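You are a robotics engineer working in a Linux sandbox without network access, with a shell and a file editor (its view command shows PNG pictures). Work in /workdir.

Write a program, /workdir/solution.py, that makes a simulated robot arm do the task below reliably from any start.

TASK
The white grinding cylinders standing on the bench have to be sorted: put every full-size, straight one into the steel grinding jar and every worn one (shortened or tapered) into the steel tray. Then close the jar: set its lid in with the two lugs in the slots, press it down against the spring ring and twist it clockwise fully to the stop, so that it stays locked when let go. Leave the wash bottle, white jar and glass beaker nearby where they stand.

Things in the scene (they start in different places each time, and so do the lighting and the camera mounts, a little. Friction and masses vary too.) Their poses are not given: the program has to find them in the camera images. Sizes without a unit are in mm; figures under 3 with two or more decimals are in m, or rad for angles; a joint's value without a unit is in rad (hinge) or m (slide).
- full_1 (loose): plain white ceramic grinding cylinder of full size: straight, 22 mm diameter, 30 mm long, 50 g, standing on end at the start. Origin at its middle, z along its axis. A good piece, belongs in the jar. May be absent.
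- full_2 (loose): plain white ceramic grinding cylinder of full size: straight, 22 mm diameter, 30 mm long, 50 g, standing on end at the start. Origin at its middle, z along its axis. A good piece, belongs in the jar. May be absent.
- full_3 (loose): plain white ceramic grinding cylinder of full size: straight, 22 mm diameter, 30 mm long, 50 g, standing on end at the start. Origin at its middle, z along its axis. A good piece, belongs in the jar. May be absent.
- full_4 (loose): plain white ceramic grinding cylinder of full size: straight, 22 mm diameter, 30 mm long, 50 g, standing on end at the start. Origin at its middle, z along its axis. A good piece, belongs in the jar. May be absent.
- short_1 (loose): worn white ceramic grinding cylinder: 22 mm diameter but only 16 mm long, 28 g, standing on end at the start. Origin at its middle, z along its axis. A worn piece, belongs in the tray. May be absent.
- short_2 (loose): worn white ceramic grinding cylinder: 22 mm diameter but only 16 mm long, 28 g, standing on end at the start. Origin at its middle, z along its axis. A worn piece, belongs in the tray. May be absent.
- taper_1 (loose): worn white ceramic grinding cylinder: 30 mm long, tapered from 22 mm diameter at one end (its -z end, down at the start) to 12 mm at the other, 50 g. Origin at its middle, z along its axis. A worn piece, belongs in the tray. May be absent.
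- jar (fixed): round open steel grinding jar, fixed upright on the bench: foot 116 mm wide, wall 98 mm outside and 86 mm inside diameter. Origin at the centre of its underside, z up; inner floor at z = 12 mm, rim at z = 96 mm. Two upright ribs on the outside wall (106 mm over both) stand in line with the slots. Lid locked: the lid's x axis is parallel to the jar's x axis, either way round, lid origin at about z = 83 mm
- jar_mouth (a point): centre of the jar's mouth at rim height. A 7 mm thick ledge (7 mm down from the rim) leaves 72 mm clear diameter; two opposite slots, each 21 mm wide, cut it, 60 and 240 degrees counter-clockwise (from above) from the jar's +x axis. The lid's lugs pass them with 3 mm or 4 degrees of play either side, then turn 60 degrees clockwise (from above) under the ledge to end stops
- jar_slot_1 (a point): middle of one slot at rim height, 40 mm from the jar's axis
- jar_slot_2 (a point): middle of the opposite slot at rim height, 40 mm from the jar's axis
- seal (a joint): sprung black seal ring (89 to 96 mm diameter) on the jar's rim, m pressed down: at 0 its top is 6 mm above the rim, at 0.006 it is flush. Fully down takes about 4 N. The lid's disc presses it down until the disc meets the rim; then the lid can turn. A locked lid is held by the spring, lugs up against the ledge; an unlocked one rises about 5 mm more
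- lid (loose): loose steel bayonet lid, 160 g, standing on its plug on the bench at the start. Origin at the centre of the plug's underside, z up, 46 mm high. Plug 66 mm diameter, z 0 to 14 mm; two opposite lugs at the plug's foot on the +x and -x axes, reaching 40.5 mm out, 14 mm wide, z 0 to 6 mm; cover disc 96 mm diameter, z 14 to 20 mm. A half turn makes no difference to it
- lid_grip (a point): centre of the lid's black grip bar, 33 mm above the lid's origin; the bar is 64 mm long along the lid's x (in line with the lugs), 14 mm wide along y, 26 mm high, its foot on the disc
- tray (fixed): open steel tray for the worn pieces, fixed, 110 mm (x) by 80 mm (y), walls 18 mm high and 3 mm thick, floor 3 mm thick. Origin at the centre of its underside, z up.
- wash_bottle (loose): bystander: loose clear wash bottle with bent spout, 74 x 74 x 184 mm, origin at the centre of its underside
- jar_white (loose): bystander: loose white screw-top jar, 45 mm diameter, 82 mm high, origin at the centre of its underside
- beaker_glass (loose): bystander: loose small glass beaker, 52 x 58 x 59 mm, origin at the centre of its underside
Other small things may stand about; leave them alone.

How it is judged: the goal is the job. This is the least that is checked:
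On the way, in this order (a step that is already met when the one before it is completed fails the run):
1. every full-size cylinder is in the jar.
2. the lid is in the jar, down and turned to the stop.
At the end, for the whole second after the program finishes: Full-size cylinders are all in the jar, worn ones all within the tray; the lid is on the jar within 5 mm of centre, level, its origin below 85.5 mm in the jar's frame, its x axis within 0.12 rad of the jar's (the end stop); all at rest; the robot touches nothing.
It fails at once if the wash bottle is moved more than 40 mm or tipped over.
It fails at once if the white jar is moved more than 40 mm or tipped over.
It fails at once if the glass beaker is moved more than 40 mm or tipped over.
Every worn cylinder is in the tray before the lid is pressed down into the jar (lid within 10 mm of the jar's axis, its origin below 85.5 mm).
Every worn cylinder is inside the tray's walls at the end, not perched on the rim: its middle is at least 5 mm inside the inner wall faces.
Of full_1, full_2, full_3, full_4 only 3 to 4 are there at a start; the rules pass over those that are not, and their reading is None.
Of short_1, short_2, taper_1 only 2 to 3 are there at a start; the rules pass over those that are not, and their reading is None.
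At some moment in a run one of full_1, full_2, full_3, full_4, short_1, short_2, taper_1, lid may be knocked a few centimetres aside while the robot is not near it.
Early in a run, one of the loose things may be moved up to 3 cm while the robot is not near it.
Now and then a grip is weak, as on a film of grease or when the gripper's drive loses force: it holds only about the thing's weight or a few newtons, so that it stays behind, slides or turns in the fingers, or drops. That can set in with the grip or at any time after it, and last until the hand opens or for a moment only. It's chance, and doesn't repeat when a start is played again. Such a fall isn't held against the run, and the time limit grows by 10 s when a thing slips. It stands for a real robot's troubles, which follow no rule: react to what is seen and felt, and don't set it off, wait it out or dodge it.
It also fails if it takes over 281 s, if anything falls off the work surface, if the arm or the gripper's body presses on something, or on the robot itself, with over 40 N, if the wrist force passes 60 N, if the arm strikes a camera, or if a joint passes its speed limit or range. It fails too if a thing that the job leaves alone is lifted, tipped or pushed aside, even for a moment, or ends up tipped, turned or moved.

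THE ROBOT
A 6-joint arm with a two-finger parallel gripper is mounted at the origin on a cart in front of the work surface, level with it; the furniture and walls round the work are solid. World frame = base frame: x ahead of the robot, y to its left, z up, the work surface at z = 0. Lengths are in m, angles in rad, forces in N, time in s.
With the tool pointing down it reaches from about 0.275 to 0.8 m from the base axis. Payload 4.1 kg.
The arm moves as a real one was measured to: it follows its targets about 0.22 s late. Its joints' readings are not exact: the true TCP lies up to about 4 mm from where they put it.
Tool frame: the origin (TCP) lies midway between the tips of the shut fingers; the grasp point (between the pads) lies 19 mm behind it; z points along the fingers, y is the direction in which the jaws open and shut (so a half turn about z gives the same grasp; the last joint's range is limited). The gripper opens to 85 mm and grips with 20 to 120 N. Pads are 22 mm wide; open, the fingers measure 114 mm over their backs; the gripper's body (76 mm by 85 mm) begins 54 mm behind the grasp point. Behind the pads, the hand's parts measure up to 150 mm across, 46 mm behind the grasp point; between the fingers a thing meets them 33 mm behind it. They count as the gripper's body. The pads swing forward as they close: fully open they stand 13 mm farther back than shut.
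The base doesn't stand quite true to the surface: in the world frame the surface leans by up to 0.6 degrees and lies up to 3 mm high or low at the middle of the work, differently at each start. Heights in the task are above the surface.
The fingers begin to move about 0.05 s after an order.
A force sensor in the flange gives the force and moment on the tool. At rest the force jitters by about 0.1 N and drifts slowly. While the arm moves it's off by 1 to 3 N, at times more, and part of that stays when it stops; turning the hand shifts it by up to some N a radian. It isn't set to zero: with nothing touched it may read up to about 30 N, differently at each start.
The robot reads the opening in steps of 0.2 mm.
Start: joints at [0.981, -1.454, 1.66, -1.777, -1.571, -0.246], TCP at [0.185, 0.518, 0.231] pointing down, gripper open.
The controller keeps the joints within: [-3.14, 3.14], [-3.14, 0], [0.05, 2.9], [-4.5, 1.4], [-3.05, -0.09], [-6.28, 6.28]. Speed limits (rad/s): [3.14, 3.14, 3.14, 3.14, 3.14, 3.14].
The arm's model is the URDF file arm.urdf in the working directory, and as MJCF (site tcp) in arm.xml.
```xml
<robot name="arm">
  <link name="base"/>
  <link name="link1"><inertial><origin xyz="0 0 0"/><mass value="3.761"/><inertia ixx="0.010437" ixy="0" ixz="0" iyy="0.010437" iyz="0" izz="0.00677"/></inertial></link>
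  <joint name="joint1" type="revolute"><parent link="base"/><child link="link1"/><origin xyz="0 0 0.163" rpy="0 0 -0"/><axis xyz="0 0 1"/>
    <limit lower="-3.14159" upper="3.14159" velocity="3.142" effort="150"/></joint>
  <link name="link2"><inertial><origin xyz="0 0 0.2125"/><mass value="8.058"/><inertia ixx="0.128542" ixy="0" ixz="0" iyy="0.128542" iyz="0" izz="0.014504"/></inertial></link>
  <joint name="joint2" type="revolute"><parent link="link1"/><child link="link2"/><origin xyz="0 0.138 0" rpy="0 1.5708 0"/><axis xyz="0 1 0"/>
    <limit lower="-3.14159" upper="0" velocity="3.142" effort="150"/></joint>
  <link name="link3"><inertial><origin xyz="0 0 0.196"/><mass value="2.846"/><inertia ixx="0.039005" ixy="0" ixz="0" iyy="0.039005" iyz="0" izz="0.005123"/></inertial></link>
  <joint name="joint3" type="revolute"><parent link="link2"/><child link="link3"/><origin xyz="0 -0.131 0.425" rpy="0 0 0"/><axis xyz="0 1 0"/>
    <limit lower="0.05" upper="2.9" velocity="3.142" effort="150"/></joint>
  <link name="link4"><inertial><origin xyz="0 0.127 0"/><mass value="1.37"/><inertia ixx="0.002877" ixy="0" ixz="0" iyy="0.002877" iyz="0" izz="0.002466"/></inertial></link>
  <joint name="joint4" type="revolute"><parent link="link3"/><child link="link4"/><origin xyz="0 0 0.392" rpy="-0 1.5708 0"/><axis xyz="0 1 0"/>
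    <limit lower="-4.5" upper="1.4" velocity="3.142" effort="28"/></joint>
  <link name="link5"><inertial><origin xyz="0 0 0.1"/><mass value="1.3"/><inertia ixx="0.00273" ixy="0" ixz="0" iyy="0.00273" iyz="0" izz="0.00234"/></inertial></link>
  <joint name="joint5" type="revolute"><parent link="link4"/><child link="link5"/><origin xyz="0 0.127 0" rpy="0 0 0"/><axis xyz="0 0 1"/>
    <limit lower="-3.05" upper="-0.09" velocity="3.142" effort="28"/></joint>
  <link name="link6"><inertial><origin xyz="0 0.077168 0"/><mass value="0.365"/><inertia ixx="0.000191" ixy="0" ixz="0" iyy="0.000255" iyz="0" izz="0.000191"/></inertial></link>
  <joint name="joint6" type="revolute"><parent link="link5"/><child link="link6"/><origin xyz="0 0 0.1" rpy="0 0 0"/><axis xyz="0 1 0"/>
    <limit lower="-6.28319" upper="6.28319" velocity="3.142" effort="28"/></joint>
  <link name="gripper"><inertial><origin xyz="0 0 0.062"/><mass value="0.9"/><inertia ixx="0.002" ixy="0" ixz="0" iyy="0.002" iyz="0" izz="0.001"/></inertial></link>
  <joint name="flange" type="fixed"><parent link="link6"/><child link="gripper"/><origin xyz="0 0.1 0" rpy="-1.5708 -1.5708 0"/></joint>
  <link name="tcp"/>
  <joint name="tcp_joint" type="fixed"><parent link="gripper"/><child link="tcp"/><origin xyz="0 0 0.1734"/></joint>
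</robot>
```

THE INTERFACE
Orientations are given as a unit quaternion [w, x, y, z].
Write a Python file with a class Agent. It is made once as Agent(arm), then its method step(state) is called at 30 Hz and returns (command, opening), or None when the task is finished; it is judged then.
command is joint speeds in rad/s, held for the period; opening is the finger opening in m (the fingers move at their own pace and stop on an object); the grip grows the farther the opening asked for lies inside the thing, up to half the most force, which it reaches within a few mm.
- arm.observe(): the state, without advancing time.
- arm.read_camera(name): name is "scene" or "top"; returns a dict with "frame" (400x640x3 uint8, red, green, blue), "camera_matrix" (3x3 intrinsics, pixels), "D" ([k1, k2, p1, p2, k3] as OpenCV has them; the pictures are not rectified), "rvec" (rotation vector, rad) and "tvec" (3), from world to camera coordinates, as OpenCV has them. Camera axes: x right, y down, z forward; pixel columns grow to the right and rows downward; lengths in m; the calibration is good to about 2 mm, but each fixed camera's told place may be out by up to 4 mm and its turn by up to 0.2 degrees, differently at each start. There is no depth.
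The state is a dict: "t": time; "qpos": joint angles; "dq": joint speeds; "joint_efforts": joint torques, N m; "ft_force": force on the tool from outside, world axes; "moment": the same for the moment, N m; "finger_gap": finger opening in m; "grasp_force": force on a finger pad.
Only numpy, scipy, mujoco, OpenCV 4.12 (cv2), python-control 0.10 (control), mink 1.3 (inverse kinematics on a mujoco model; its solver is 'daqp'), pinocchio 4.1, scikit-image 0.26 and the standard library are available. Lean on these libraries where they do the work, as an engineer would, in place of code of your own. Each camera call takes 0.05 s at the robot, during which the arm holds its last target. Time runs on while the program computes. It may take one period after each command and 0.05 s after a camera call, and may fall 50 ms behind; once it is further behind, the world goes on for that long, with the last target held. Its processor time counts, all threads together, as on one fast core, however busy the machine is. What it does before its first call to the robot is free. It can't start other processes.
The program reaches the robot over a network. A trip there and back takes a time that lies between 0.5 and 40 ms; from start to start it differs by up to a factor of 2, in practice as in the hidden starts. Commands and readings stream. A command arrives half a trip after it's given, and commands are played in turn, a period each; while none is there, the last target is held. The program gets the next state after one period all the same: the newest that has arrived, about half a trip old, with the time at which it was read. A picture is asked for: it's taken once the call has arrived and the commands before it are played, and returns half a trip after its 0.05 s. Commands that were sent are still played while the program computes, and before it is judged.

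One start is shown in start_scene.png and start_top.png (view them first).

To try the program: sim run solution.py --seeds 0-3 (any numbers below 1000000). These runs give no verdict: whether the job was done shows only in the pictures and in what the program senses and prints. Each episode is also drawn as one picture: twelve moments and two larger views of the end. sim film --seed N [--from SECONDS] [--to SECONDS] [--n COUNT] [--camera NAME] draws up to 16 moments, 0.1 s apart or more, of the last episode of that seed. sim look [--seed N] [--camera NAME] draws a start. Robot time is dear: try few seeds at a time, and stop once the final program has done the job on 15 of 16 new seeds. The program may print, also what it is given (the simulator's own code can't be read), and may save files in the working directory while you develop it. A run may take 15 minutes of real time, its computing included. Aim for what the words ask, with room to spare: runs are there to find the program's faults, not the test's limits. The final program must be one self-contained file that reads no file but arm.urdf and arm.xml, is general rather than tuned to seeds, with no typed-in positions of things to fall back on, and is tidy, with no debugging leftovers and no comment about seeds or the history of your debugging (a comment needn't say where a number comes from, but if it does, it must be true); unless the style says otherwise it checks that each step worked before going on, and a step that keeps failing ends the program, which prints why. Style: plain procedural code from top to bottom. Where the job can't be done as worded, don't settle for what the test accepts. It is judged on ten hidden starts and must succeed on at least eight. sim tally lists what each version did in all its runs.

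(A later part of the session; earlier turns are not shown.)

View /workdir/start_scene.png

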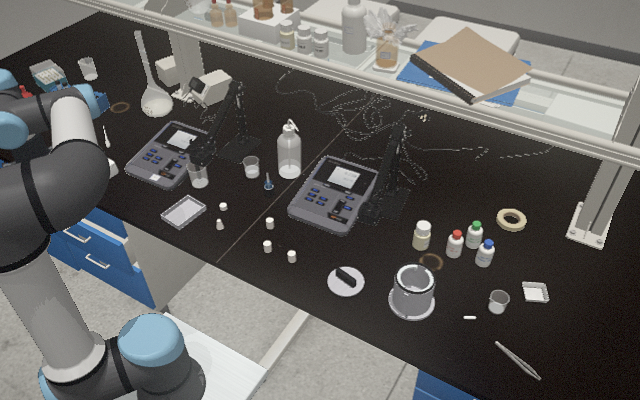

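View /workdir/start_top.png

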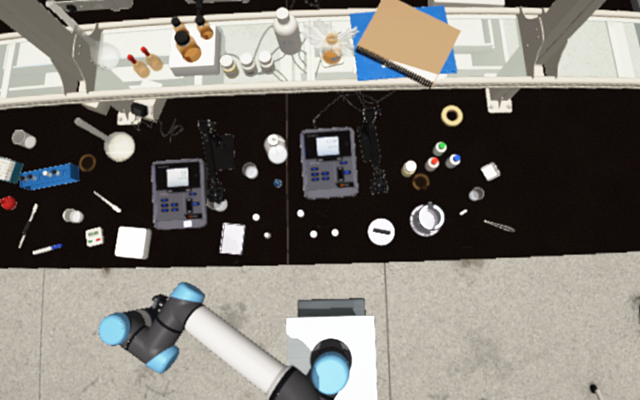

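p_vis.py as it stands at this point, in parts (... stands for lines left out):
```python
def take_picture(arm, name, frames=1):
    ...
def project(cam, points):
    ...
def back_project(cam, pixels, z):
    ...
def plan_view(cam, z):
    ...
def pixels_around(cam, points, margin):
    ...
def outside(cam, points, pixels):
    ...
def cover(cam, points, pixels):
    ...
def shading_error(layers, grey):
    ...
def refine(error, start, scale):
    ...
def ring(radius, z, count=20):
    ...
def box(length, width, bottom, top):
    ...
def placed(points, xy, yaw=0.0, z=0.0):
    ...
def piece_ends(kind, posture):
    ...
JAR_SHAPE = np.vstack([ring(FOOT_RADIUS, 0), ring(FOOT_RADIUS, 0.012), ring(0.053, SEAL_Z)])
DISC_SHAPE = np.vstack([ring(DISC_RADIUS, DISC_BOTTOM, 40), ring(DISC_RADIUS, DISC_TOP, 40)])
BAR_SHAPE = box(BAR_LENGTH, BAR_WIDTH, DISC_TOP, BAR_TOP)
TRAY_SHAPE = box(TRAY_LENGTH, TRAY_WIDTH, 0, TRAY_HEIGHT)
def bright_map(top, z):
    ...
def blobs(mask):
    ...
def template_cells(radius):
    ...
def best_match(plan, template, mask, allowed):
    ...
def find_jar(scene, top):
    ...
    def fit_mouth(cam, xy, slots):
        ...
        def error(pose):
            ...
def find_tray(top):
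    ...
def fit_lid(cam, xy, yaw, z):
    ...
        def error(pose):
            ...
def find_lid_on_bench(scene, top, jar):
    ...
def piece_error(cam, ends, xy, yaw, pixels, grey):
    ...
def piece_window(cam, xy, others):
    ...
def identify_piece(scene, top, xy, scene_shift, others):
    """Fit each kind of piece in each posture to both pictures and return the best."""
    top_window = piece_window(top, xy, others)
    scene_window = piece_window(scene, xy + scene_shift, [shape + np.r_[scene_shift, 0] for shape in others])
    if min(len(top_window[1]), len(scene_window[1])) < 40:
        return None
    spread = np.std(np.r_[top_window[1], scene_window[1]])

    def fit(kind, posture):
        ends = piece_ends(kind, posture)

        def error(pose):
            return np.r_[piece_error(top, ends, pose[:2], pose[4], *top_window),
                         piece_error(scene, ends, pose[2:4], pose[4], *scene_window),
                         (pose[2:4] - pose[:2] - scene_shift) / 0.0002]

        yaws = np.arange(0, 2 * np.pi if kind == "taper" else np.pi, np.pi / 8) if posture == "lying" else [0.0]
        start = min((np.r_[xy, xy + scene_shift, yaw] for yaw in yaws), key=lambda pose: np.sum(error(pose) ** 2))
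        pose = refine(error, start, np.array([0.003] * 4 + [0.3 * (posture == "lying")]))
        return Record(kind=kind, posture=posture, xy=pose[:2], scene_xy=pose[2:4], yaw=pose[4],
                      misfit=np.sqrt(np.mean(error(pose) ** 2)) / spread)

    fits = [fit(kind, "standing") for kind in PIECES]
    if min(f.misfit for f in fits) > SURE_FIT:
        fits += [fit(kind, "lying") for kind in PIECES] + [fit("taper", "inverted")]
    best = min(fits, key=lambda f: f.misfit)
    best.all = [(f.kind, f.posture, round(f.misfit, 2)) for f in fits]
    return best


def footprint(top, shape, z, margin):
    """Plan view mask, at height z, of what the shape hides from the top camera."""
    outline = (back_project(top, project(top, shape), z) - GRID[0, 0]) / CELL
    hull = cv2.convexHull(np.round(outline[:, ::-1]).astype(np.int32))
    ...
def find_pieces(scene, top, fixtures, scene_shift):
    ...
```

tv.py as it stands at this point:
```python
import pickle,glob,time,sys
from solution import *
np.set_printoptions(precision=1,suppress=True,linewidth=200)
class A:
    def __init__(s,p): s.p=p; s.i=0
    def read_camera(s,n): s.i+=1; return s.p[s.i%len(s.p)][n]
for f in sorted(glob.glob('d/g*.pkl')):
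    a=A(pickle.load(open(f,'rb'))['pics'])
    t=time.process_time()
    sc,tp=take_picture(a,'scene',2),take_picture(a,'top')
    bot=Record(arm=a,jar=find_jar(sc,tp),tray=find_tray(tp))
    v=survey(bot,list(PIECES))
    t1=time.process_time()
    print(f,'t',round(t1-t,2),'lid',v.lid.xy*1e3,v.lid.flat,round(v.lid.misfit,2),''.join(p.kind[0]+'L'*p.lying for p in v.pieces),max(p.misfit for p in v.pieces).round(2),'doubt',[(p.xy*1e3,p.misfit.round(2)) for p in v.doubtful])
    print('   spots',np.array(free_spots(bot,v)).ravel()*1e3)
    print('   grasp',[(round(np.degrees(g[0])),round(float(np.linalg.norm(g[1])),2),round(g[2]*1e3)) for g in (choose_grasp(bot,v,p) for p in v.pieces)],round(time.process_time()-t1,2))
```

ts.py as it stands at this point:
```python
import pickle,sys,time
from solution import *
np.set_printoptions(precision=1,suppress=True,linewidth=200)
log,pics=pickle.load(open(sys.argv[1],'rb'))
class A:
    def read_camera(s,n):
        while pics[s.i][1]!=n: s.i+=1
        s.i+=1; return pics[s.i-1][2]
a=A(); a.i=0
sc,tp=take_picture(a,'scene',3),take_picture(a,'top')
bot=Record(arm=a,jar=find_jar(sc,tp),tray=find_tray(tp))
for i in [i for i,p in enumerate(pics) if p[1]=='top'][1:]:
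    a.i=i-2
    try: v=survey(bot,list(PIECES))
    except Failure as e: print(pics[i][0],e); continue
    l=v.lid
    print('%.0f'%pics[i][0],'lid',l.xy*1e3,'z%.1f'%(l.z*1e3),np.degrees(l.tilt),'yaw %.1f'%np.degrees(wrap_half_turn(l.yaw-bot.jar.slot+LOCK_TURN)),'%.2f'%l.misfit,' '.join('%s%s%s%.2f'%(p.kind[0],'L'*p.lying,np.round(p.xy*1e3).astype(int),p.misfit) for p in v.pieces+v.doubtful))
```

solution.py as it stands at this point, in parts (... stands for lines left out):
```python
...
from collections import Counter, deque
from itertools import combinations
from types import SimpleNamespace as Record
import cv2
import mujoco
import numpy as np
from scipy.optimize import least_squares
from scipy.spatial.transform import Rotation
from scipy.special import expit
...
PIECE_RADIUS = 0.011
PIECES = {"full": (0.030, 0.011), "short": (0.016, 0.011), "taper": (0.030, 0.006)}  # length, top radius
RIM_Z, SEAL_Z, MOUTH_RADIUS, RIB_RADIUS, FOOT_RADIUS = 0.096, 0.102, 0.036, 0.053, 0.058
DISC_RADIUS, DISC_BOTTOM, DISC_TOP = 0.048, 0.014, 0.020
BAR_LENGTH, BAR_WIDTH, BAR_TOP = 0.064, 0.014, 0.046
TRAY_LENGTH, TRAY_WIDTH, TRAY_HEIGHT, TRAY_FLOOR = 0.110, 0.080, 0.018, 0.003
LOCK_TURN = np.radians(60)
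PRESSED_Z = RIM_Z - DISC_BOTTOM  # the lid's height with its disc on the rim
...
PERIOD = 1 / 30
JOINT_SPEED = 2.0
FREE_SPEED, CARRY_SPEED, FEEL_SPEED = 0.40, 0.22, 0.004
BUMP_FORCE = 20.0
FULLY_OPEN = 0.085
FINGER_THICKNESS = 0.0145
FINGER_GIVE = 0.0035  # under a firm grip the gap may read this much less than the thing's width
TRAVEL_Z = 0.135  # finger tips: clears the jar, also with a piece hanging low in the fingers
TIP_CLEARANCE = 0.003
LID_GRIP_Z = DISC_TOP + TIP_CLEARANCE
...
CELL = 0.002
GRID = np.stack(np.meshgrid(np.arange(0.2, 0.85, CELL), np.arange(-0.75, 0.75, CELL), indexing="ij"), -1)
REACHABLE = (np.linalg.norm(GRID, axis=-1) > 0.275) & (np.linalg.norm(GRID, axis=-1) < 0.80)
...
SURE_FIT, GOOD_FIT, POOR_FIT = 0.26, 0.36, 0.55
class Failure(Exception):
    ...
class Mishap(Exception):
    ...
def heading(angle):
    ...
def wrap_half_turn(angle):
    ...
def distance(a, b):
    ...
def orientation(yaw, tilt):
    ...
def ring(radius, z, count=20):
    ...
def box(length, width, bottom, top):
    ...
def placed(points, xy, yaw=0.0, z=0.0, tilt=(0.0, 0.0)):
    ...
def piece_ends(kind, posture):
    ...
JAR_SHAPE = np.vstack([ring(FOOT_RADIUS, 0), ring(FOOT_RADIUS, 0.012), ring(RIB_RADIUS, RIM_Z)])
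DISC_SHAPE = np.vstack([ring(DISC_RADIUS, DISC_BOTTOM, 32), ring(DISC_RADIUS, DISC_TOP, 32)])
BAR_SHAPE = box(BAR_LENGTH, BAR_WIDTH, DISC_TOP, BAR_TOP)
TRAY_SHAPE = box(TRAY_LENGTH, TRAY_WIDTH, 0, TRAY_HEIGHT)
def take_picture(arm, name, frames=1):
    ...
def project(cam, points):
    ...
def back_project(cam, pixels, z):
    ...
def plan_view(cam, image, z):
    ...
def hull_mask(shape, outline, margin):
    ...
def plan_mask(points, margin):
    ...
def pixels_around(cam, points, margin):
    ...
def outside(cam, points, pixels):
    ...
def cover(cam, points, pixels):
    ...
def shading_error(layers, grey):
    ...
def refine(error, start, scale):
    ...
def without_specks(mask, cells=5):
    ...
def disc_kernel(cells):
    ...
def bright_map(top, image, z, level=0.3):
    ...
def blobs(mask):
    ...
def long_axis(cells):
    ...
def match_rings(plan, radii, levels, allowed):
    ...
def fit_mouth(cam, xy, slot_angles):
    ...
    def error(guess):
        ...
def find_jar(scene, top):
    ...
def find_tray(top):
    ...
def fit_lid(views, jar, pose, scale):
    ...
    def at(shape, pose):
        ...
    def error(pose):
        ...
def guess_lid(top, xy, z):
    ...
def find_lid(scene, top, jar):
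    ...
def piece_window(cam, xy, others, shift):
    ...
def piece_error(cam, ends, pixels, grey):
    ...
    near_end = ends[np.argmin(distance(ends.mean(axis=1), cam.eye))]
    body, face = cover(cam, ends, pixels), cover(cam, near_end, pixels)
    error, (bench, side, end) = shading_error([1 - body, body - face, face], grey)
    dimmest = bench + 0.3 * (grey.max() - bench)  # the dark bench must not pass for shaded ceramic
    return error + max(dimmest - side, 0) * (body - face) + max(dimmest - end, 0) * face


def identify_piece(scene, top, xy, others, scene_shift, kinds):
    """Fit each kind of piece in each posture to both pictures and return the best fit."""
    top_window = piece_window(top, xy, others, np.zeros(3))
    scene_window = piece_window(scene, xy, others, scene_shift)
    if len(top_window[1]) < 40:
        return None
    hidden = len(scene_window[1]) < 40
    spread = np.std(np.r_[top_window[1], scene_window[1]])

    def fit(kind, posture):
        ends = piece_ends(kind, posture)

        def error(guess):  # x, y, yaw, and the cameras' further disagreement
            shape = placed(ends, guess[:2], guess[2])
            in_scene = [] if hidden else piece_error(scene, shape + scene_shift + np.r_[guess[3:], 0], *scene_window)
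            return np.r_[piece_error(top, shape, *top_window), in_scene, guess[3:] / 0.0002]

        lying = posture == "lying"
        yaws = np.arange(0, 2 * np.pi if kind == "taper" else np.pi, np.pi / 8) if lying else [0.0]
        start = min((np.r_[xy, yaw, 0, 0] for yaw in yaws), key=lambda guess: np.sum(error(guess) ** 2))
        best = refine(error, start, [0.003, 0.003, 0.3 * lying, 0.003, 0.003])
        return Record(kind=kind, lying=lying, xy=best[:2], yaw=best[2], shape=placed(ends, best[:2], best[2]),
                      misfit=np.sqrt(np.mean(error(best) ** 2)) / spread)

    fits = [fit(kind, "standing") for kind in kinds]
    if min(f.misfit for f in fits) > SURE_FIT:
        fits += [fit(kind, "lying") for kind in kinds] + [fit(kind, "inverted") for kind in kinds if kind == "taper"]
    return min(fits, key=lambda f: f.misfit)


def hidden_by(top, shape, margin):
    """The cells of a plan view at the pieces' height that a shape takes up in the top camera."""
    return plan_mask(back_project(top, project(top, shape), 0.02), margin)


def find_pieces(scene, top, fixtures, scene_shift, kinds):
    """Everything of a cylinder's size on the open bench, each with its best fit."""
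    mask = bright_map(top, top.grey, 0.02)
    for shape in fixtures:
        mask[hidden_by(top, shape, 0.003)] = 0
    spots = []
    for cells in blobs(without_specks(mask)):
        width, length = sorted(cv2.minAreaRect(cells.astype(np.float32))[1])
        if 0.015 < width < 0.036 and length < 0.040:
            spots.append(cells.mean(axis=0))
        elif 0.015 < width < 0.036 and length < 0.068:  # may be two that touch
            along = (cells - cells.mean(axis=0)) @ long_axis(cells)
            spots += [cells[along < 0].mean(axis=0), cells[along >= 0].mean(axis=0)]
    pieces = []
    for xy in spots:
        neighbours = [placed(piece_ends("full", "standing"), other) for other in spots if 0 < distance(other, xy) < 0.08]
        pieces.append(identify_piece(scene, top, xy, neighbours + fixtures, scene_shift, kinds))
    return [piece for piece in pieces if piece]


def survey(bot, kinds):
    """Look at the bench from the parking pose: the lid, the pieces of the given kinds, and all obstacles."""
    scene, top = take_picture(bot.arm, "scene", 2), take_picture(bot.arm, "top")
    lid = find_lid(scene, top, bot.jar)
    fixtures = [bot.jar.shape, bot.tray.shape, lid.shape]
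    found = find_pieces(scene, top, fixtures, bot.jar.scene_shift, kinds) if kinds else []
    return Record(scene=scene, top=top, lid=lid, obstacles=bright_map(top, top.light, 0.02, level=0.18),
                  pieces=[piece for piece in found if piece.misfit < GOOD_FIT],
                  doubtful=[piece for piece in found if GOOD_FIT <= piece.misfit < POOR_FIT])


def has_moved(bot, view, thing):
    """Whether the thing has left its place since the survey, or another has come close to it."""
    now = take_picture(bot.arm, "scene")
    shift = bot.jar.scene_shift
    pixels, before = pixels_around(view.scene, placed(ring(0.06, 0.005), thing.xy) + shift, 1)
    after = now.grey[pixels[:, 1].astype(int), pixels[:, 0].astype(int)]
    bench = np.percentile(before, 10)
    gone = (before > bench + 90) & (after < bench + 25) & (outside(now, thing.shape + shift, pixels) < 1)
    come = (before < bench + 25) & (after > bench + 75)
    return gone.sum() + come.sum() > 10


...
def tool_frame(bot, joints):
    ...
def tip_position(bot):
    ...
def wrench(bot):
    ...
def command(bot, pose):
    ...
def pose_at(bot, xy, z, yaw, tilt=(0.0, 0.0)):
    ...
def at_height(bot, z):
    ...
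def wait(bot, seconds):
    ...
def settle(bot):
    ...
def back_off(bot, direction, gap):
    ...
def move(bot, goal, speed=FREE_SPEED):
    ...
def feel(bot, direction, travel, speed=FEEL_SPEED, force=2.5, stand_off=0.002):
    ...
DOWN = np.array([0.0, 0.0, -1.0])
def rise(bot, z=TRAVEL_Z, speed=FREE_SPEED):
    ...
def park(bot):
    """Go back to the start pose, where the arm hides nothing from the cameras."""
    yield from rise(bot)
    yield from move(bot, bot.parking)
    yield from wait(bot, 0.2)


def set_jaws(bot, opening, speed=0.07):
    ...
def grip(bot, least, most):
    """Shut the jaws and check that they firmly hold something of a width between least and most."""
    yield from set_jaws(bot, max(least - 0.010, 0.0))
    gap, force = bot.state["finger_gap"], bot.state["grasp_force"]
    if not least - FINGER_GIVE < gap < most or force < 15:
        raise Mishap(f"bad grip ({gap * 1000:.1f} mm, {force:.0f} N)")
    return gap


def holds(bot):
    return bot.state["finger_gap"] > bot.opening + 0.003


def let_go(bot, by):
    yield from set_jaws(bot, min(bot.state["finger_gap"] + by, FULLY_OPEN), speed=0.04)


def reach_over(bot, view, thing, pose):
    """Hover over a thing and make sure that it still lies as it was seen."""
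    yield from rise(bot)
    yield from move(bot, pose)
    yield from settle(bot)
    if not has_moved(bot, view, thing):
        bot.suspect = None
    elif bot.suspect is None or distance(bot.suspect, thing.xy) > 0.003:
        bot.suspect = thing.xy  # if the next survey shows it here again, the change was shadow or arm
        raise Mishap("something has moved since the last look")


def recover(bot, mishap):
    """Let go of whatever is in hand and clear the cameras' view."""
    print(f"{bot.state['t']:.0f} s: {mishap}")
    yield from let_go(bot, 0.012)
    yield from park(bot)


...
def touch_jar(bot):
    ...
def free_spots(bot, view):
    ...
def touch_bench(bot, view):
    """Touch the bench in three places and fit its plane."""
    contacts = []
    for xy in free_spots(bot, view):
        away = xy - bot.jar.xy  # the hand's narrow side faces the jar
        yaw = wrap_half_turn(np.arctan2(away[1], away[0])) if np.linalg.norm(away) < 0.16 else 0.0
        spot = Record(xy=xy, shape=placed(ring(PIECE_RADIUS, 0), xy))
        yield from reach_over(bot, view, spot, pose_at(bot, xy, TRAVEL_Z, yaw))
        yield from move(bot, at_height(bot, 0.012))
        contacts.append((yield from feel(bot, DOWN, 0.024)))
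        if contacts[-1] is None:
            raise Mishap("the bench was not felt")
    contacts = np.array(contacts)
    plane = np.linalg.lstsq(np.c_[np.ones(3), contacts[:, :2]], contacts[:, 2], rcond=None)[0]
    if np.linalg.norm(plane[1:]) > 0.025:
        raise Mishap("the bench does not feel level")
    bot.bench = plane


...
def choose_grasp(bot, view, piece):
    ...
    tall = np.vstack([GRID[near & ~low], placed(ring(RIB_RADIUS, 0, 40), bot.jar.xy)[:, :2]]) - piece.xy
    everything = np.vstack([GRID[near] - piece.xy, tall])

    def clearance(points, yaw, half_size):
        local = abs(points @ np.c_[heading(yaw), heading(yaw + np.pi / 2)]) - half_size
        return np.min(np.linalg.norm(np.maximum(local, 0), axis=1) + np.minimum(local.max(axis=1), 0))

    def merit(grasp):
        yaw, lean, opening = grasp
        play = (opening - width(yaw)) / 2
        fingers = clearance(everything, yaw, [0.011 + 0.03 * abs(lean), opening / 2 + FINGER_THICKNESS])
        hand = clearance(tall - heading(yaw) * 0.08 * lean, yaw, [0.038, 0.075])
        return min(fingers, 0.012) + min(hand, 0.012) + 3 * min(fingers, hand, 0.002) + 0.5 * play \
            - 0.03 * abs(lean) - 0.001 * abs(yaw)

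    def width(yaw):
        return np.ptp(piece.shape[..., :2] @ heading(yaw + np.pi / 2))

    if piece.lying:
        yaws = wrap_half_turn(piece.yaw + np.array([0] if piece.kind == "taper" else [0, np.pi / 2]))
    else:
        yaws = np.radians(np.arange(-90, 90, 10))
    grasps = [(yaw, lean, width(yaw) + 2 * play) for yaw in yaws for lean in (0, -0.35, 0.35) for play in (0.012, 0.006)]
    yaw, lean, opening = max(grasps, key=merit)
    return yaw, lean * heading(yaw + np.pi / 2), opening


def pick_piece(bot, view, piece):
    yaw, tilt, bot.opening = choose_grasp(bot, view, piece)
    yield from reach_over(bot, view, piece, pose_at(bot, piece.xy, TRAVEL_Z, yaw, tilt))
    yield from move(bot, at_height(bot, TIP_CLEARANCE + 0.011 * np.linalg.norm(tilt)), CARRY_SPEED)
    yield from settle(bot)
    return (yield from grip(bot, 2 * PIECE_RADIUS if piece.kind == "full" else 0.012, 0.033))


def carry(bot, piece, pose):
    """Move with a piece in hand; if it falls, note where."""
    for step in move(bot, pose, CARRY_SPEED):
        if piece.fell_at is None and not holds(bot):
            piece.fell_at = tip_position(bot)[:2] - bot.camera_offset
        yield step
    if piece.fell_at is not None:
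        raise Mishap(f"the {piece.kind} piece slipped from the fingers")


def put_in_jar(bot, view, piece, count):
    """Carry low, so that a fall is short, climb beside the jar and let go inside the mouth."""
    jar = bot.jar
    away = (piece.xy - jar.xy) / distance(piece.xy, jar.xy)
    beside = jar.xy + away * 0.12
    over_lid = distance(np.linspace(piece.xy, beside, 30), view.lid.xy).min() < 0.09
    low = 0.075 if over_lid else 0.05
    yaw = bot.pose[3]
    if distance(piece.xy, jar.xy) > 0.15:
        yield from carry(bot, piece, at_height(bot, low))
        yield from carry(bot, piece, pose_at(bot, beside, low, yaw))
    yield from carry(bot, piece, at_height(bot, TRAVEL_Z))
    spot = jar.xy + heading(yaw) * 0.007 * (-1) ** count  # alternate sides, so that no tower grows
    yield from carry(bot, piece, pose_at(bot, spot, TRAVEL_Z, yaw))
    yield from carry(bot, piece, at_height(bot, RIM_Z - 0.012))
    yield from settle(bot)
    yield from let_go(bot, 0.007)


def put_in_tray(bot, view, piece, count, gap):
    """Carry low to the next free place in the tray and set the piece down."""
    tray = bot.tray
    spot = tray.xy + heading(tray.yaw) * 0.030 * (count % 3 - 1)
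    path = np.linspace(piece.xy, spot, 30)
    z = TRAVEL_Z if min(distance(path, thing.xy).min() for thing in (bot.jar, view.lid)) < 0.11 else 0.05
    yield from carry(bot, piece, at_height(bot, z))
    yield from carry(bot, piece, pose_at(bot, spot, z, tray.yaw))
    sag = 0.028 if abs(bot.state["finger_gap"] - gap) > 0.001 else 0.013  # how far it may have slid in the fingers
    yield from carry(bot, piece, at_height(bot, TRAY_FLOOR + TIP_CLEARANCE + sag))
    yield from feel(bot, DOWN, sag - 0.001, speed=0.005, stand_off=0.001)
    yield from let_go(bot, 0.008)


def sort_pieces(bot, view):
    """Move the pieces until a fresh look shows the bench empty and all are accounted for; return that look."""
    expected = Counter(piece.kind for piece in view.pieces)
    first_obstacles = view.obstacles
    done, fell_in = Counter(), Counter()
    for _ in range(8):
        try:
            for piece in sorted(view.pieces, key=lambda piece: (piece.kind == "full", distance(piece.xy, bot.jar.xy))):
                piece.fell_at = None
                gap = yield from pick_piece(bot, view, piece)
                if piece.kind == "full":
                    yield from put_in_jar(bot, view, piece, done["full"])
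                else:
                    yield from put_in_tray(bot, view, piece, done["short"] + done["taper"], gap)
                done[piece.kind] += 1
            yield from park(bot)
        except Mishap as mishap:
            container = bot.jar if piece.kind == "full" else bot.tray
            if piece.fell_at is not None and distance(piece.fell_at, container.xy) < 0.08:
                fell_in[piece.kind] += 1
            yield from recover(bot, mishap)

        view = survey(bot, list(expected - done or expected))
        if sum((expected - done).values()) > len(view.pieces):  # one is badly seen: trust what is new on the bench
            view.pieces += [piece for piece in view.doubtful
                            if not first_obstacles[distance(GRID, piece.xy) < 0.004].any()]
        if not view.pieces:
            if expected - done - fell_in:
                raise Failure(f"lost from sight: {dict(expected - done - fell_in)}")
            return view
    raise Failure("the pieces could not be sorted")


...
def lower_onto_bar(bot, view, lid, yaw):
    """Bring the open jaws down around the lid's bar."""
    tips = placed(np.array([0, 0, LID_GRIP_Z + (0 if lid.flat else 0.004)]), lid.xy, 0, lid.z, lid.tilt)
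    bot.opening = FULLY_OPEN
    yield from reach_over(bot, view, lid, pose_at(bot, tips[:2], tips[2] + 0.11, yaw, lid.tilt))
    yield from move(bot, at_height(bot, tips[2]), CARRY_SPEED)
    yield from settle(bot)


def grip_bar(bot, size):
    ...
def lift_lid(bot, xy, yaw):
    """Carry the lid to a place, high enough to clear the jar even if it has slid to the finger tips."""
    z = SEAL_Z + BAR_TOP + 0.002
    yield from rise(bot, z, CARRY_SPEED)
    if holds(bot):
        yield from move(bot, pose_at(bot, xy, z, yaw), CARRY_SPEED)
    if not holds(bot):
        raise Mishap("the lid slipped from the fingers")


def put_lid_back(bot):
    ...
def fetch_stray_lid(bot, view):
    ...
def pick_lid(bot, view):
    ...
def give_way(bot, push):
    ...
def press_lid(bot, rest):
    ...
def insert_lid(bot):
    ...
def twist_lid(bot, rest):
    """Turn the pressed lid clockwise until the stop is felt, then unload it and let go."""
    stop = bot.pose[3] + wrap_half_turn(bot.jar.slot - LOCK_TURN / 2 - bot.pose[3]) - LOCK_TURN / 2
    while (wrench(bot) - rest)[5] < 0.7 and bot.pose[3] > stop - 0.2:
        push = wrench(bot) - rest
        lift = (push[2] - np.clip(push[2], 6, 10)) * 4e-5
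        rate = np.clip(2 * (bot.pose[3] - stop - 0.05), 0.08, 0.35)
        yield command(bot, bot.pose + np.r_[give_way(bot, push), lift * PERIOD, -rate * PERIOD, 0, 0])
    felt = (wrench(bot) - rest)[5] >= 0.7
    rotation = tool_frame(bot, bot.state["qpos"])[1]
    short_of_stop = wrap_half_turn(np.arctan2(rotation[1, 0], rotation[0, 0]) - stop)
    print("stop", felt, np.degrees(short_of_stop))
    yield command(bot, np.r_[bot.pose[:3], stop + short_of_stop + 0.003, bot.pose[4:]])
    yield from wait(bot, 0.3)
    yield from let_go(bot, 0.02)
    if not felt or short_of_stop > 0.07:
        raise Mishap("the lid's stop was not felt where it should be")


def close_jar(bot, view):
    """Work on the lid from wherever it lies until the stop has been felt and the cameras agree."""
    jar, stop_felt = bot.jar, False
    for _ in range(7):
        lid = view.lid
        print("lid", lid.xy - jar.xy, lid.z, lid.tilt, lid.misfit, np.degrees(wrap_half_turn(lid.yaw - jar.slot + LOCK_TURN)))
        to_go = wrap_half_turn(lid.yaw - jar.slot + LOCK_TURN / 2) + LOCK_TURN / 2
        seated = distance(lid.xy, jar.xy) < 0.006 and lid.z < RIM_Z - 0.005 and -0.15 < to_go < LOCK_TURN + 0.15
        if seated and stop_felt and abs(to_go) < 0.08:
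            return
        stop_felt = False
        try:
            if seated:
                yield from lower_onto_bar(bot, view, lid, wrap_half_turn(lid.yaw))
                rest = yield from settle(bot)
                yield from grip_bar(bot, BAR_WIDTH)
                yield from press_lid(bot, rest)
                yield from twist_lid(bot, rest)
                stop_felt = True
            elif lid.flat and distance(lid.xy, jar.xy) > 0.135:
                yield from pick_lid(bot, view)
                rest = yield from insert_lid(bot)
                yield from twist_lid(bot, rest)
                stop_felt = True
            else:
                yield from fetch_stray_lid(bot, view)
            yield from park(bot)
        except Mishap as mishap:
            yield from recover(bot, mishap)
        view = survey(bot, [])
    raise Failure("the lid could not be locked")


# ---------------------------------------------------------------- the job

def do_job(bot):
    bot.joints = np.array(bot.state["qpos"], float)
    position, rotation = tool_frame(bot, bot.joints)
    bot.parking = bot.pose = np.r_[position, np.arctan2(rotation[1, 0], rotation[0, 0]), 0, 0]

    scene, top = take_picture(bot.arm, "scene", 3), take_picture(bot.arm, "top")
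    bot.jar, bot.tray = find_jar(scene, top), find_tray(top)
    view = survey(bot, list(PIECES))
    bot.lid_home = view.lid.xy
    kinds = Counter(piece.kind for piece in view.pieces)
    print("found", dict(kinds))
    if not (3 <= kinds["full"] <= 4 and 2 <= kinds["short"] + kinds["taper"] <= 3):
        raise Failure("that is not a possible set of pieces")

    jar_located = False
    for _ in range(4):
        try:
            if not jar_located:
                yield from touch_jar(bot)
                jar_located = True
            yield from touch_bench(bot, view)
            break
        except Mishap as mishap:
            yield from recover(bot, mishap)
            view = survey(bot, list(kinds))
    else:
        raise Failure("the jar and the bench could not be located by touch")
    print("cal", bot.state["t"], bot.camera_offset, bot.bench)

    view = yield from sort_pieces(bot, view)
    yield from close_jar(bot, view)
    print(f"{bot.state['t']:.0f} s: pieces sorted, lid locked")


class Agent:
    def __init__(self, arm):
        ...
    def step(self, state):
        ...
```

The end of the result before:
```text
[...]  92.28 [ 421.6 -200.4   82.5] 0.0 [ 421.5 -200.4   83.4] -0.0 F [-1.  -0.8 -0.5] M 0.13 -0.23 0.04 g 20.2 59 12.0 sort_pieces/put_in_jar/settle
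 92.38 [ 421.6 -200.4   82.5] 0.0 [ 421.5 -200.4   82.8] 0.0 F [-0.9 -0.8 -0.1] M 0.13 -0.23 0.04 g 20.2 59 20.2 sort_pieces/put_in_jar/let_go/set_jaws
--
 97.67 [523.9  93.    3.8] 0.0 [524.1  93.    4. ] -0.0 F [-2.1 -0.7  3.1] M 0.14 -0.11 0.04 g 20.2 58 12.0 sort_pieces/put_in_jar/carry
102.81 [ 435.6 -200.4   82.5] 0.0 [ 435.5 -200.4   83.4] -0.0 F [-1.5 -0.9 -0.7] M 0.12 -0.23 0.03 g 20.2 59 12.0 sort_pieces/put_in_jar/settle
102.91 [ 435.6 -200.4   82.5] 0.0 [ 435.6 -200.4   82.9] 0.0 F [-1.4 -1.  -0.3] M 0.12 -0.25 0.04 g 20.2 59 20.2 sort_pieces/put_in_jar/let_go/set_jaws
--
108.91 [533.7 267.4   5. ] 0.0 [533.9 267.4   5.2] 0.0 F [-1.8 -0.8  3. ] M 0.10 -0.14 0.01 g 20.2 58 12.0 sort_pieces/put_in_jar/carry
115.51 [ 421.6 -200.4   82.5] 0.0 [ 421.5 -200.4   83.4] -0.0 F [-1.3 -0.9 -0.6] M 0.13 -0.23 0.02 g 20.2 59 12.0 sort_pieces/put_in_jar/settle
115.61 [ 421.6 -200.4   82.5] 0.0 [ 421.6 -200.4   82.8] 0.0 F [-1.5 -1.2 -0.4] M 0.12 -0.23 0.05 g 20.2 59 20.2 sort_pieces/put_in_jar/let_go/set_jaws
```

```bash
cd /workdir; python3 - <<'E'
s=open('solution.py').read()
def rep(a,b):
    global s
    assert s.count(a)==1,a
    s=s.replace(a,b)
def swap(start,end,new):
    global s
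    i=s.index(start); j=s.index(end,i); s=s[:i]+new+s[j:]

rep('''def identify_piece(scene, top, xy, others, scene_shift, kinds):
    """Fit each kind of piece in each posture to both pictures and return the best fit."""''',
'''def fit_piece(scene, top, xy, others, scene_shift):
    """Fit each kind of piece in each posture to both pictures; return the fits, best first."""''')
rep('''    if len(top_window[1]) < 40:
        return None
''','''    if len(top_window[1]) < 40:
        return []
''')
swap('    fits = [fit(kind, "standing") for kind in kinds]','def hidden_by','''    fits = [fit(kind, "standing") for kind in PIECES]
    if min(f.misfit for f in fits) > SURE_FIT:
        fits += [fit(kind, "lying") for kind in PIECES] + [fit("taper", "inverted")]
    return sorted(fits, key=lambda f: f.misfit)


''')
rep('''def find_pieces(scene, top, fixtures, scene_shift, kinds):
    """Everything of a cylinder's size on the open bench, each with its best fit."""''','''def find_candidates(scene, top, fixtures, scene_shift, worst_fit):
    """The fits for everything on the open bench that looks like a piece."""''')
swap('    pieces = []\n    for xy in spots:','def has_moved','''    candidates = []
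    for xy in spots:
        neighbours = [placed(piece_ends("full", "standing"), other) for other in spots if 0 < distance(other, xy) < 0.08]
        candidates.append(fit_piece(scene, top, xy, neighbours + fixtures, scene_shift))
    return [fits for fits in candidates if fits and fits[0].misfit < worst_fit]


def changes_only(cam, earlier):
    """The picture with everything that looked the same earlier painted over in the bench's shade."""
    bench = np.percentile(cam.grey, 15)
    return Record(**{**vars(cam), "grey": np.where(abs(cam.grey - earlier.grey) < 30, bench, cam.grey).astype(np.float32)})


def name_pieces(candidates, wanted):
    """One fit for each candidate; where the pictures leave doubt, a kind that is still wanted."""
    def lead(fits):
        return next(fit.misfit for fit in fits if fit.kind != fits[0].kind) - fits[0].misfit

    pieces = []
    for fits in sorted(candidates, key=lead, reverse=True):
        plausible = [fit for fit in fits if wanted[fit.kind] and fit.misfit < fits[0].misfit + 0.08]
        pieces.append((plausible or fits)[0])
        wanted = wanted - Counter([pieces[-1].kind])
    return pieces


def survey(bot, wanted):
    """From the parking pose, find the lid, all obstacles and the pieces; wanted counts the kinds expected."""
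    scene, top = take_picture(bot.arm, "scene", 2), take_picture(bot.arm, "top")
    lid = find_lid(scene, top, bot.jar)
    fixtures, shift = [bot.jar.shape, bot.tray.shape, lid.shape], bot.jar.scene_shift
    found = find_candidates(scene, top, fixtures, shift, GOOD_FIT)
    missing = sum(wanted.values()) - len(found)
    if missing > 0:  # one may have rolled up against something else
        moved = find_candidates(changes_only(scene, bot.first_scene), changes_only(top, bot.first_top),
                                fixtures, shift, POOR_FIT)
        moved = [fits for fits in moved if all(distance(fits[0].xy, known[0].xy) > 0.015 for known in found)]
        found += sorted(moved, key=lambda fits: fits[0].misfit)[:missing]
    return Record(scene=scene, top=top, lid=lid, pieces=name_pieces(found, wanted),
                  obstacles=bright_map(top, top.light, 0.02, level=0.18))


''')
rep('''    yield from rise(bot)
    yield from move(bot, bot.parking)''','''    yield from rise(bot, SEAL_Z + BAR_TOP + 0.03)
    yield from move(bot, bot.parking)''')
rep('''def reach_over(bot, view, thing, pose):''','''def reach_over(bot, view, thing, pose, opening):''')
rep('''    yield from rise(bot)
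    yield from move(bot, pose)
''','''    yield from rise(bot)
    bot.opening = opening  # not before the fingers are out of jar or tray
    yield from move(bot, pose)
''')
rep("pose_at(bot, xy, TRAVEL_Z, yaw))\n        yield from move(bot, at_height(bot, 0.012))","pose_at(bot, xy, TRAVEL_Z, yaw), 0.0)\n        yield from move(bot, at_height(bot, 0.012))")
rep('''    bot.opening = FULLY_OPEN
    yield from reach_over(bot, view, lid, pose_at(bot, tips[:2], tips[2] + 0.11, yaw, lid.tilt))''','''    yield from reach_over(bot, view, lid, pose_at(bot, tips[:2], tips[2] + 0.11, yaw, lid.tilt), FULLY_OPEN)''')
rep('''    yield from let_go(bot, 0.012)
    yield from park(bot)''','''    if holds(bot):
        yield from let_go(bot, 0.008)
    yield from park(bot)''')
swap('''    def merit(grasp):''','''def carry(''','''    def width(yaw):
        return np.ptp(piece.shape[..., :2] @ heading(yaw + np.pi / 2))

    def assess(yaw, lean, play):
        opening = width(yaw) + 2 * play
        fingers = clearance(everything, yaw, [0.011 + 0.03 * abs(lean), opening / 2 + FINGER_THICKNESS])
        hand = clearance(tall - heading(yaw) * 0.08 * lean, yaw, [0.038, 0.075])
        room = min(fingers, 0.012) + min(hand, 0.012) + 3 * min(fingers, hand, 0.002)
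        merit = room + 0.5 * play - 0.3 * width(yaw) - 0.03 * abs(lean) - 0.001 * abs(yaw)
        return Record(yaw=yaw, tilt=lean * heading(yaw + np.pi / 2), opening=opening, merit=merit,
                      cramped=min(fingers, hand) < 0.003)

    if piece.lying:
        yaws = wrap_half_turn(piece.yaw + np.array([0] if piece.kind == "taper" else [0, np.pi / 2]))
    else:
        yaws = np.radians(np.arange(-90, 90, 18))
    grasps = [assess(yaw, lean, play) for yaw in yaws for lean in (0, -0.35, 0.35) for play in (0.012, 0.006)]
    return max(grasps, key=lambda grasp: grasp.merit)


def pick_piece(bot, view, piece):
    grasp = choose_grasp(bot, view, piece)
    z = TIP_CLEARANCE + 0.011 * np.linalg.norm(grasp.tilt)
    yield from reach_over(bot, view, piece, pose_at(bot, piece.xy, TRAVEL_Z, grasp.yaw, grasp.tilt), grasp.opening)
    if grasp.cramped:
        yield from move(bot, at_height(bot, z + 0.045), CARRY_SPEED)
        yield from feel(bot, DOWN, 0.045, speed=0.008)
    else:
        yield from move(bot, at_height(bot, z), CARRY_SPEED)
        yield from settle(bot)
    yield from grip(bot, 2 * PIECE_RADIUS if piece.kind == "full" else 0.012, 0.033)


''')
rep('''({gap * 1000:.1f} mm, {force:.0f} N)")
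    return gap
''','''({gap * 1000:.1f} mm, {force:.0f} N)")
''')
rep('''    spot = jar.xy + heading(yaw) * 0.007 * (-1) ** count  # alternate sides, so that no tower grows
''','''    aside = 0.007 if bot.state["finger_gap"] < 0.025 else 0.0
    spot = jar.xy + heading(yaw) * aside * (-1) ** count  # alternate sides, so that no tower grows
''')
swap('def put_in_tray','def sort_pieces','''def put_in_tray(bot, view, piece, count):
    """Carry low to the tray and feel the piece down onto a free place."""
    tray = bot.tray
    path = np.linspace(piece.xy, tray.xy, 30)
    z = TRAVEL_Z if min(distance(path, thing.xy).min() for thing in (bot.jar, view.lid)) < 0.11 else 0.05
    release_z, above_pieces = TRAY_FLOOR + TIP_CLEARANCE + 0.001, 0.031
    for place in range(count, count + 4):  # the place in turn, the two others, and then the first after all
        spot = tray.xy + heading(tray.yaw) * 0.030 * (place % 3 - 1)
        yield from carry(bot, piece, at_height(bot, z))
        yield from carry(bot, piece, pose_at(bot, spot, z, tray.yaw))
        yield from carry(bot, piece, at_height(bot, release_z + above_pieces))
        contact = yield from feel(bot, DOWN, above_pieces, speed=0.008, stand_off=0.001)
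        if contact is None or contact[2] < at_height(bot, release_z + 0.008)[2]:
            break
    yield from let_go(bot, 0.008)


''')
rep("    first_obstacles = view.obstacles\n","")
rep("gap = yield from pick_piece","yield from pick_piece")
rep('done["taper"], gap)','done["taper"])')
swap('        view = survey(bot, list(expected - done or expected))','        if not view.pieces:','        view = survey(bot, expected - done - fell_in)\n')
rep("view = survey(bot, [])","view = survey(bot, Counter())")
rep('''    scene, top = take_picture(bot.arm, "scene", 3), take_picture(bot.arm, "top")
    bot.jar, bot.tray = find_jar(scene, top), find_tray(top)
    view = survey(bot, list(PIECES))
''','''    bot.first_scene, bot.first_top = take_picture(bot.arm, "scene", 3), take_picture(bot.arm, "top")
    bot.jar, bot.tray = find_jar(bot.first_scene, bot.first_top), find_tray(bot.first_top)
    view = survey(bot, Counter())
''')
rep("survey(bot, list(kinds))","survey(bot, kinds)")
rep("short_of_stop > 0.07","short_of_stop > 0.035")
rep("""    if not felt or short""","""    if not felt or short""")
open('solution.py','w').write(s)

t=open('tv.py').read().replace("list(PIECES)","Counter()").replace(",'doubt',[(p.xy*1e3,p.misfit.round(2)) for p in v.doubtful]","").replace("(round(np.degrees(g[0])),round(float(np.linalg.norm(g[1])),2),round(g[2]*1e3))","(round(np.degrees(g.yaw)),round(float(np.linalg.norm(g.tilt)),2),round(g.opening*1e3),int(g.cramped))")
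open('tv.py','w').write(t)
t=open('ts.py').read().replace("list(PIECES)","Counter(full=int(sys.argv[2]) if len(sys.argv)>2 else 0)").replace("+v.doubtful","").replace("tray=find_tray(tp)","tray=find_tray(tp),first_scene=sc,first_top=tp")
open('ts.py','w').write(t)
E
OMP_NUM_THREADS=1 python3 tv.py | grep -v spots;  python3 ts.py logs/j449_191.pkl 9
cat > inj1.py <<'E'

def inject(s,st,c,names):
    # forced drops of pieces, once each
    m=s.mem; b=s.bot; p=tip_position(b); n='/'.join(names); t=st['t']
    if t<m.get('until',0): return c[0],0.030
    def fire(k):
        if k not in m and st['finger_gap']>0.015: m[k]=1; m['until']=t+0.25; print('  INJECT',k,round(t,1),p.round(3))
    if 'put_in_tray/carry' in n and p[2]>0.04 and np.linalg.norm(st['dq'][:3])>0.25 and 0.12<distance(p[:2],b.tray.xy) and m.setdefault('t0',t)<t-0.9: fire('tray carry')
    if 'put_in_jar/carry' in n and p[2]>0.12 and distance(p[:2],b.jar.xy)<0.115: fire('beside jar')
    if 'beside jar' in m and t>m['until']+15 and 'put_in_jar/carry' in n and 0.04<p[2]<0.09 and abs(st['dq'][0])>0.3: fire('jar carry')
    if 'close_jar' in n: return None
    return c
E
cat > inj2.py <<'E'

def sort_pieces(bot,view):
    yield from park(bot)
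    return survey(bot,Counter())
def inject(s,st,c,names):
    m=s.mem; b=s.bot; p=tip_position(b); n='/'.join(names); t=st['t']
    if t<m.get('until',0): return c[0],0.020
    def fire(k,d=0.35):
        if k not in m and st['finger_gap']>0.010: m[k]=1; m['until']=t+d; print('  INJECT',k,round(t,1),p.round(3))
    if 'insert_lid/lift_lid' in n and p[2]>0.10: fire('lift')
    if 'insert_lid/lift_lid' in n and distance(p[:2],b.jar.xy+b.camera_offset)<0.012: fire('over jar')
    if 'insert_lid/press_lid' in n and p[2]<0.135: fire('descent')
    if 'twist_lid' in n and m.setdefault('t0',t)<t-1.5: fire('twist',5)
    return c
E
cat solution.py devtail.py inj1.py > dev1.py; cat solution.py devtail.py inj2.py > dev2.py; (sim run dev1.py --seeds 5-6 > o1.txt &  sim run dev2.py --seeds 7-8 > o2.txt; wait); cat o1.txt o2.txt
```

```text
d/g00_0.pkl t 2.09 lid [ 435.6 -175.8] True 0.18 fffftss 0.22
   grasp [(0, 0.0, 46, 0), (0, 0.0, 46, 0), (0, 0.0, 46, 0), (0, 0.0, 46, 0), (0, 0.0, 46, 0), (-18, 0.0, 46, 0), (0, 0.0, 46, 0)] 0.3
d/g01_0.pkl t 1.74 lid [ 494.8 -362.7] True 0.19 tffsf 0.19
   grasp [(0, 0.0, 46, 0), (0, 0.0, 46, 0), (0, 0.0, 46, 0), (-18, 0.0, 46, 0), (0, 0.0, 46, 0)] 0.22
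d/g02_1067.pkl t 1.37 lid [ 487.3 -366.1] True 0.2 tffffss 0.23
   grasp [(0, 0.0, 46, 0), (0, 0.0, 46, 0), (0, 0.0, 46, 0), (0, 0.0, 46, 0), (0, 0.0, 46, 0), (0, 0.0, 46, 0), (0, 0.0, 46, 0)] 0.32
d/g03_1080.pkl t 1.45 lid [ 422.7 -202.5] True 0.21 tssfff 0.2
   grasp [(0, 0.0, 46, 0), (0, 0.0, 46, 0), (0, 0.0, 46, 0), (0, 0.0, 46, 0), (0, 0.0, 46, 0), (0, 0.0, 46, 0)] 0.22
d/g04_1093.pkl t 1.03 lid [ 478.6 -375.1] True 0.23 ssffff 0.23
   grasp [(0, 0.0, 46, 0), (0, 0.0, 46, 0), (0, 0.0, 46, 0), (0, 0.0, 46, 0), (0, 0.0, 46, 0), (0, 0.0, 46, 0)] 0.24
d/g05_1106.pkl t 1.52 lid [ 446.6 -183.9] True 0.25 tssffff 0.26
   grasp [(0, 0.0, 46, 0), (0, 0.0, 46, 0), (0, 0.0, 46, 0), (0, 0.0, 46, 0), (0, 0.0, 46, 0), (0, 0.0, 46, 0), (0, 0.0, 46, 0)] 0.23
d/g06_1119.pkl t 1.07 lid [ 502.1 -372.3] True 0.22 tfffssf 0.2
   grasp [(0, 0.0, 46, 0), (0, 0.0, 46, 0), (0, 0.0, 46, 0), (0, 0.0, 46, 0), (0, 0.0, 46, 0), (0, 0.0, 46, 0), (0, 0.0, 46, 0)] 0.29
d/g07_1132.pkl t 1.13 lid [ 444.4 -181.7] True 0.2 tfffs 0.19
   grasp [(0, 0.0, 46, 0), (0, 0.0, 46, 0), (-18, 0.0, 46, 0), (0, 0.0, 46, 0), (0, 0.0, 46, 0)] 0.21
d/g08_1145.pkl t 0.85 lid [ 493.7 -376.2] True 0.27 tsfffs 0.21
   grasp [(0, 0.0, 46, 0), (0, 0.0, 46, 0), (0, 0.0, 46, 0), (0, 0.0, 46, 0), (0, 0.0, 46, 0), (0, 0.0, 46, 0)] 0.24
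d/g09_1158.pkl t 1.2 lid [ 455.7 -196.4] True 0.21 tssffff 0.23
   grasp [(0, 0.0, 46, 0), (0, 0.0, 46, 0), (0, 0.0, 46, 0), (0, 0.0, 46, 0), (0, 0.0, 46, 0), (0, 0.0, 46, 0), (0, 0.0, 46, 0)] 0.26
d/g10_1171.pkl t 2.23 lid [ 481.  -379.1] True 0.18 ftffss 0.17
   grasp [(0, 0.0, 46, 0), (-18, 0.0, 46, 0), (0, 0.0, 46, 0), (0, 0.0, 46, 0), (0, 0.0, 46, 0), (0, 0.0, 46, 0)] 0.26
d/g11_1184.pkl t 1.13 lid [ 459.6 -361.7] True 0.21 tffffs 0.19
   grasp [(0, 0.0, 46, 0), (0, 0.0, 46, 0), (0, 0.0, 46, 0), (0, 0.0, 46, 0), (0, 0.0, 46, 0), (0, 0.0, 46, 0)] 0.25
d/g12_1197.pkl t 1.58 lid [ 428.7 -178.2] True 0.31 tfssfff 0.21
   grasp [(0, 0.0, 46, 0), (0, 0.0, 46, 0), (0, 0.0, 46, 0), (0, 0.0, 46, 0), (0, 0.0, 46, 0), (0, 0.0, 46, 0), (0, 0.0, 46, 0)] 0.28
d/g13_1210.pkl t 1.54 lid [ 452.4 -183.5] True 0.22 ffftfss 0.19
   grasp [(0, 0.0, 46, 0), (0, 0.0, 46, 0), (0, 0.0, 46, 0), (0, 0.0, 46, 0), (-36, 0.0, 46, 0), (0, 0.0, 46, 0), (0, 0.0, 46, 0)] 0.3
0 lid [ 478.6 -375.1] z0.0 [0. 0.] yaw 32.9 0.23 s[452 227]0.16 s[461 145]0.23 f[531 261]0.17 f[529 177]0.19 f[461  50]0.18 f[458 -19]0.19
65 lid [ 478.6 -375.1] z0.0 [0. 0.] yaw 32.8 0.23 f[531 261]0.18 f[529 177]0.19 f[461  50]0.18 f[449  -3]0.17 sL[226 610]0.27
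114 lid [ 478.6 -375.1] z0.0 [0. 0.] yaw 32.8 0.23 tL[225 640]0.54 tL[217 608]0.37
150 lid [ 448.3 -191.8] z85.3 [-2.8  2.2] yaw -0.9 0.29 sL[217 604]0.37
seed 5: ran (210.85 s, 5.03 s of it while the program computed)
  peaks (forces smoothed over 0.04 s; joint_speed as a share of its limit): {'wrist_N': 17.9, 'joint_speed': 0.55}
  printed:
    found {'taper': 1, 'short': 2, 'full': 4}
    cal 40.25 [ 0.00076407 -0.00533844] [-0.00013402  0.00019893  0.00851018]
      INJECT tray carry 60.0 [0.518 0.201 0.052]
    61 s: the taper piece slipped from the fingers
    75 s: the taper piece slipped from the fingers
    89 s: the taper piece slipped from the fingers
      INJECT beside jar 131.9 [ 0.463 -0.259  0.121]
    133 s: the full piece slipped from the fingers
      INJECT jar carry 156.9 [0.515 0.041 0.075]
    159 s: the full piece slipped from the fingers
    lid [-0.01370314  0.18938656] 0.0 [0. 0.] 0.24895409229135107 -83.51000749739188
    /workdir/logs/j460_373.pkl
seed 6: ran (169.57 s, 3.88 s of it while the program computed)
  peaks (forces smoothed over 0.04 s; joint_speed as a share of its limit): {'wrist_N': 14.61, 'joint_speed': 0.63}
  printed:
    found {'taper': 1, 'full': 4, 'short': 2}
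    cal 36.4417 [-0.00215099 -0.00042671] [ 0.00704244 -0.00646536  0.00151305]
      INJECT tray carry 44.2 [0.422 0.182 0.055]
    46 s: the short piece slipped from the fingers
      INJECT beside jar 94.5 [ 0.444 -0.085  0.139]
    95 s: the full piece slipped from the fingers
      INJECT jar carry 117.3 [0.525 0.126 0.054]
    119 s: the full piece slipped from the fingers
    lid [ 0.06085595 -0.17386213] 0.0 [0. 0.] 0.21890765475843177 -14.158566255311381
    /workdir/logs/j441_198.pkl
seed 5 drawn, picture: /workdir/pics/film_25_5.png
seed 6 drawn, picture: /workdir/pics/film_25_6.png
2 run
seed 7: ran (103.71 s, 2.14 s of it while the program computed)
  peaks (forces smoothed over 0.04 s; joint_speed as a share of its limit): {'wrist_N': 12.0, 'joint_speed': 0.58}
  printed:
    found {'taper': 1, 'full': 3, 'short': 1}
    cal 38.4917 [-0.00366858 -0.00461545] [-0.00094638  0.00547856  0.00795481]
    lid [-0.02979392  0.18000828] 0.0 [0. 0.] 0.1952686885281047 32.12971954676327
      INJECT lift 52.8 [ 0.441 -0.187  0.101]
    55 s: the lid slipped from the fingers
    lid [-0.05619939  0.17336189] 0.0 [0. 0.] 0.1864847598372564 32.92322967565343
      INJECT over jar 73.0 [ 0.467 -0.356  0.149]
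    74 s: the lid slipped from the fingers
    lid [-0.0009259   0.00092428] 0.08976354463898506 [0.0099163  0.03885119] 0.2887249354150159 62.123560446168604
      INJECT twist 90.4 [ 0.471 -0.366  0.11 ]
    stop True -9.874099920662744
    lid [-0.00067999  0.00017739] 0.08509807552869861 [-0.03378796  0.01419312] 0.324980335134904 -2.00463050341662
    102 s: pieces sorted, lid locked
    /workdir/logs/j474_362.pkl
seed 8: ran (102.58 s, 1.86 s of it while the program computed)
  peaks (forces smoothed over 0.04 s; joint_speed as a share of its limit): {'wrist_N': 14.33, 'joint_speed': 0.63}
  printed:
    found {'taper': 1, 'short': 2, 'full': 3}
    cal 38.525 [ 0.00074916 -0.00146367] [ 0.00223976 -0.00306948 -0.00101357]
    lid [ 0.06293392 -0.19530194] 0.0 [0. 0.] 0.2676793337311055 31.903176213165292
      INJECT lift 53.6 [ 0.495 -0.378  0.102]
    56 s: the lid slipped from the fingers
    lid [ 0.01755227 -0.23403183] 0.0 [0. 0.] 0.24174086972583123 23.215046584216164
      INJECT over jar 74.5 [ 0.432 -0.194  0.151]
    75 s: the lid slipped from the fingers
    lid [-0.00024926 -0.00196776] 0.08888590103642845 [-0.0039145   0.03002996] 0.30467686486097684 62.43282054863692
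      INJECT twist 90.2 [ 0.432 -0.184  0.111]
    stop True -9.787946360902701
    lid [ 0.00078676 -0.00223548] 0.08363201928460333 [-0.02312572 -0.00456027] 0.3302410002000717 -0.48633529477824206
    101 s: pieces sorted, lid locked
    /workdir/logs/j431_181.pkl
seed 7 drawn, picture: /workdir/pics/film_23_7.png
seed 8 drawn, picture: /workdir/pics/film_23_8.png
2 run
```

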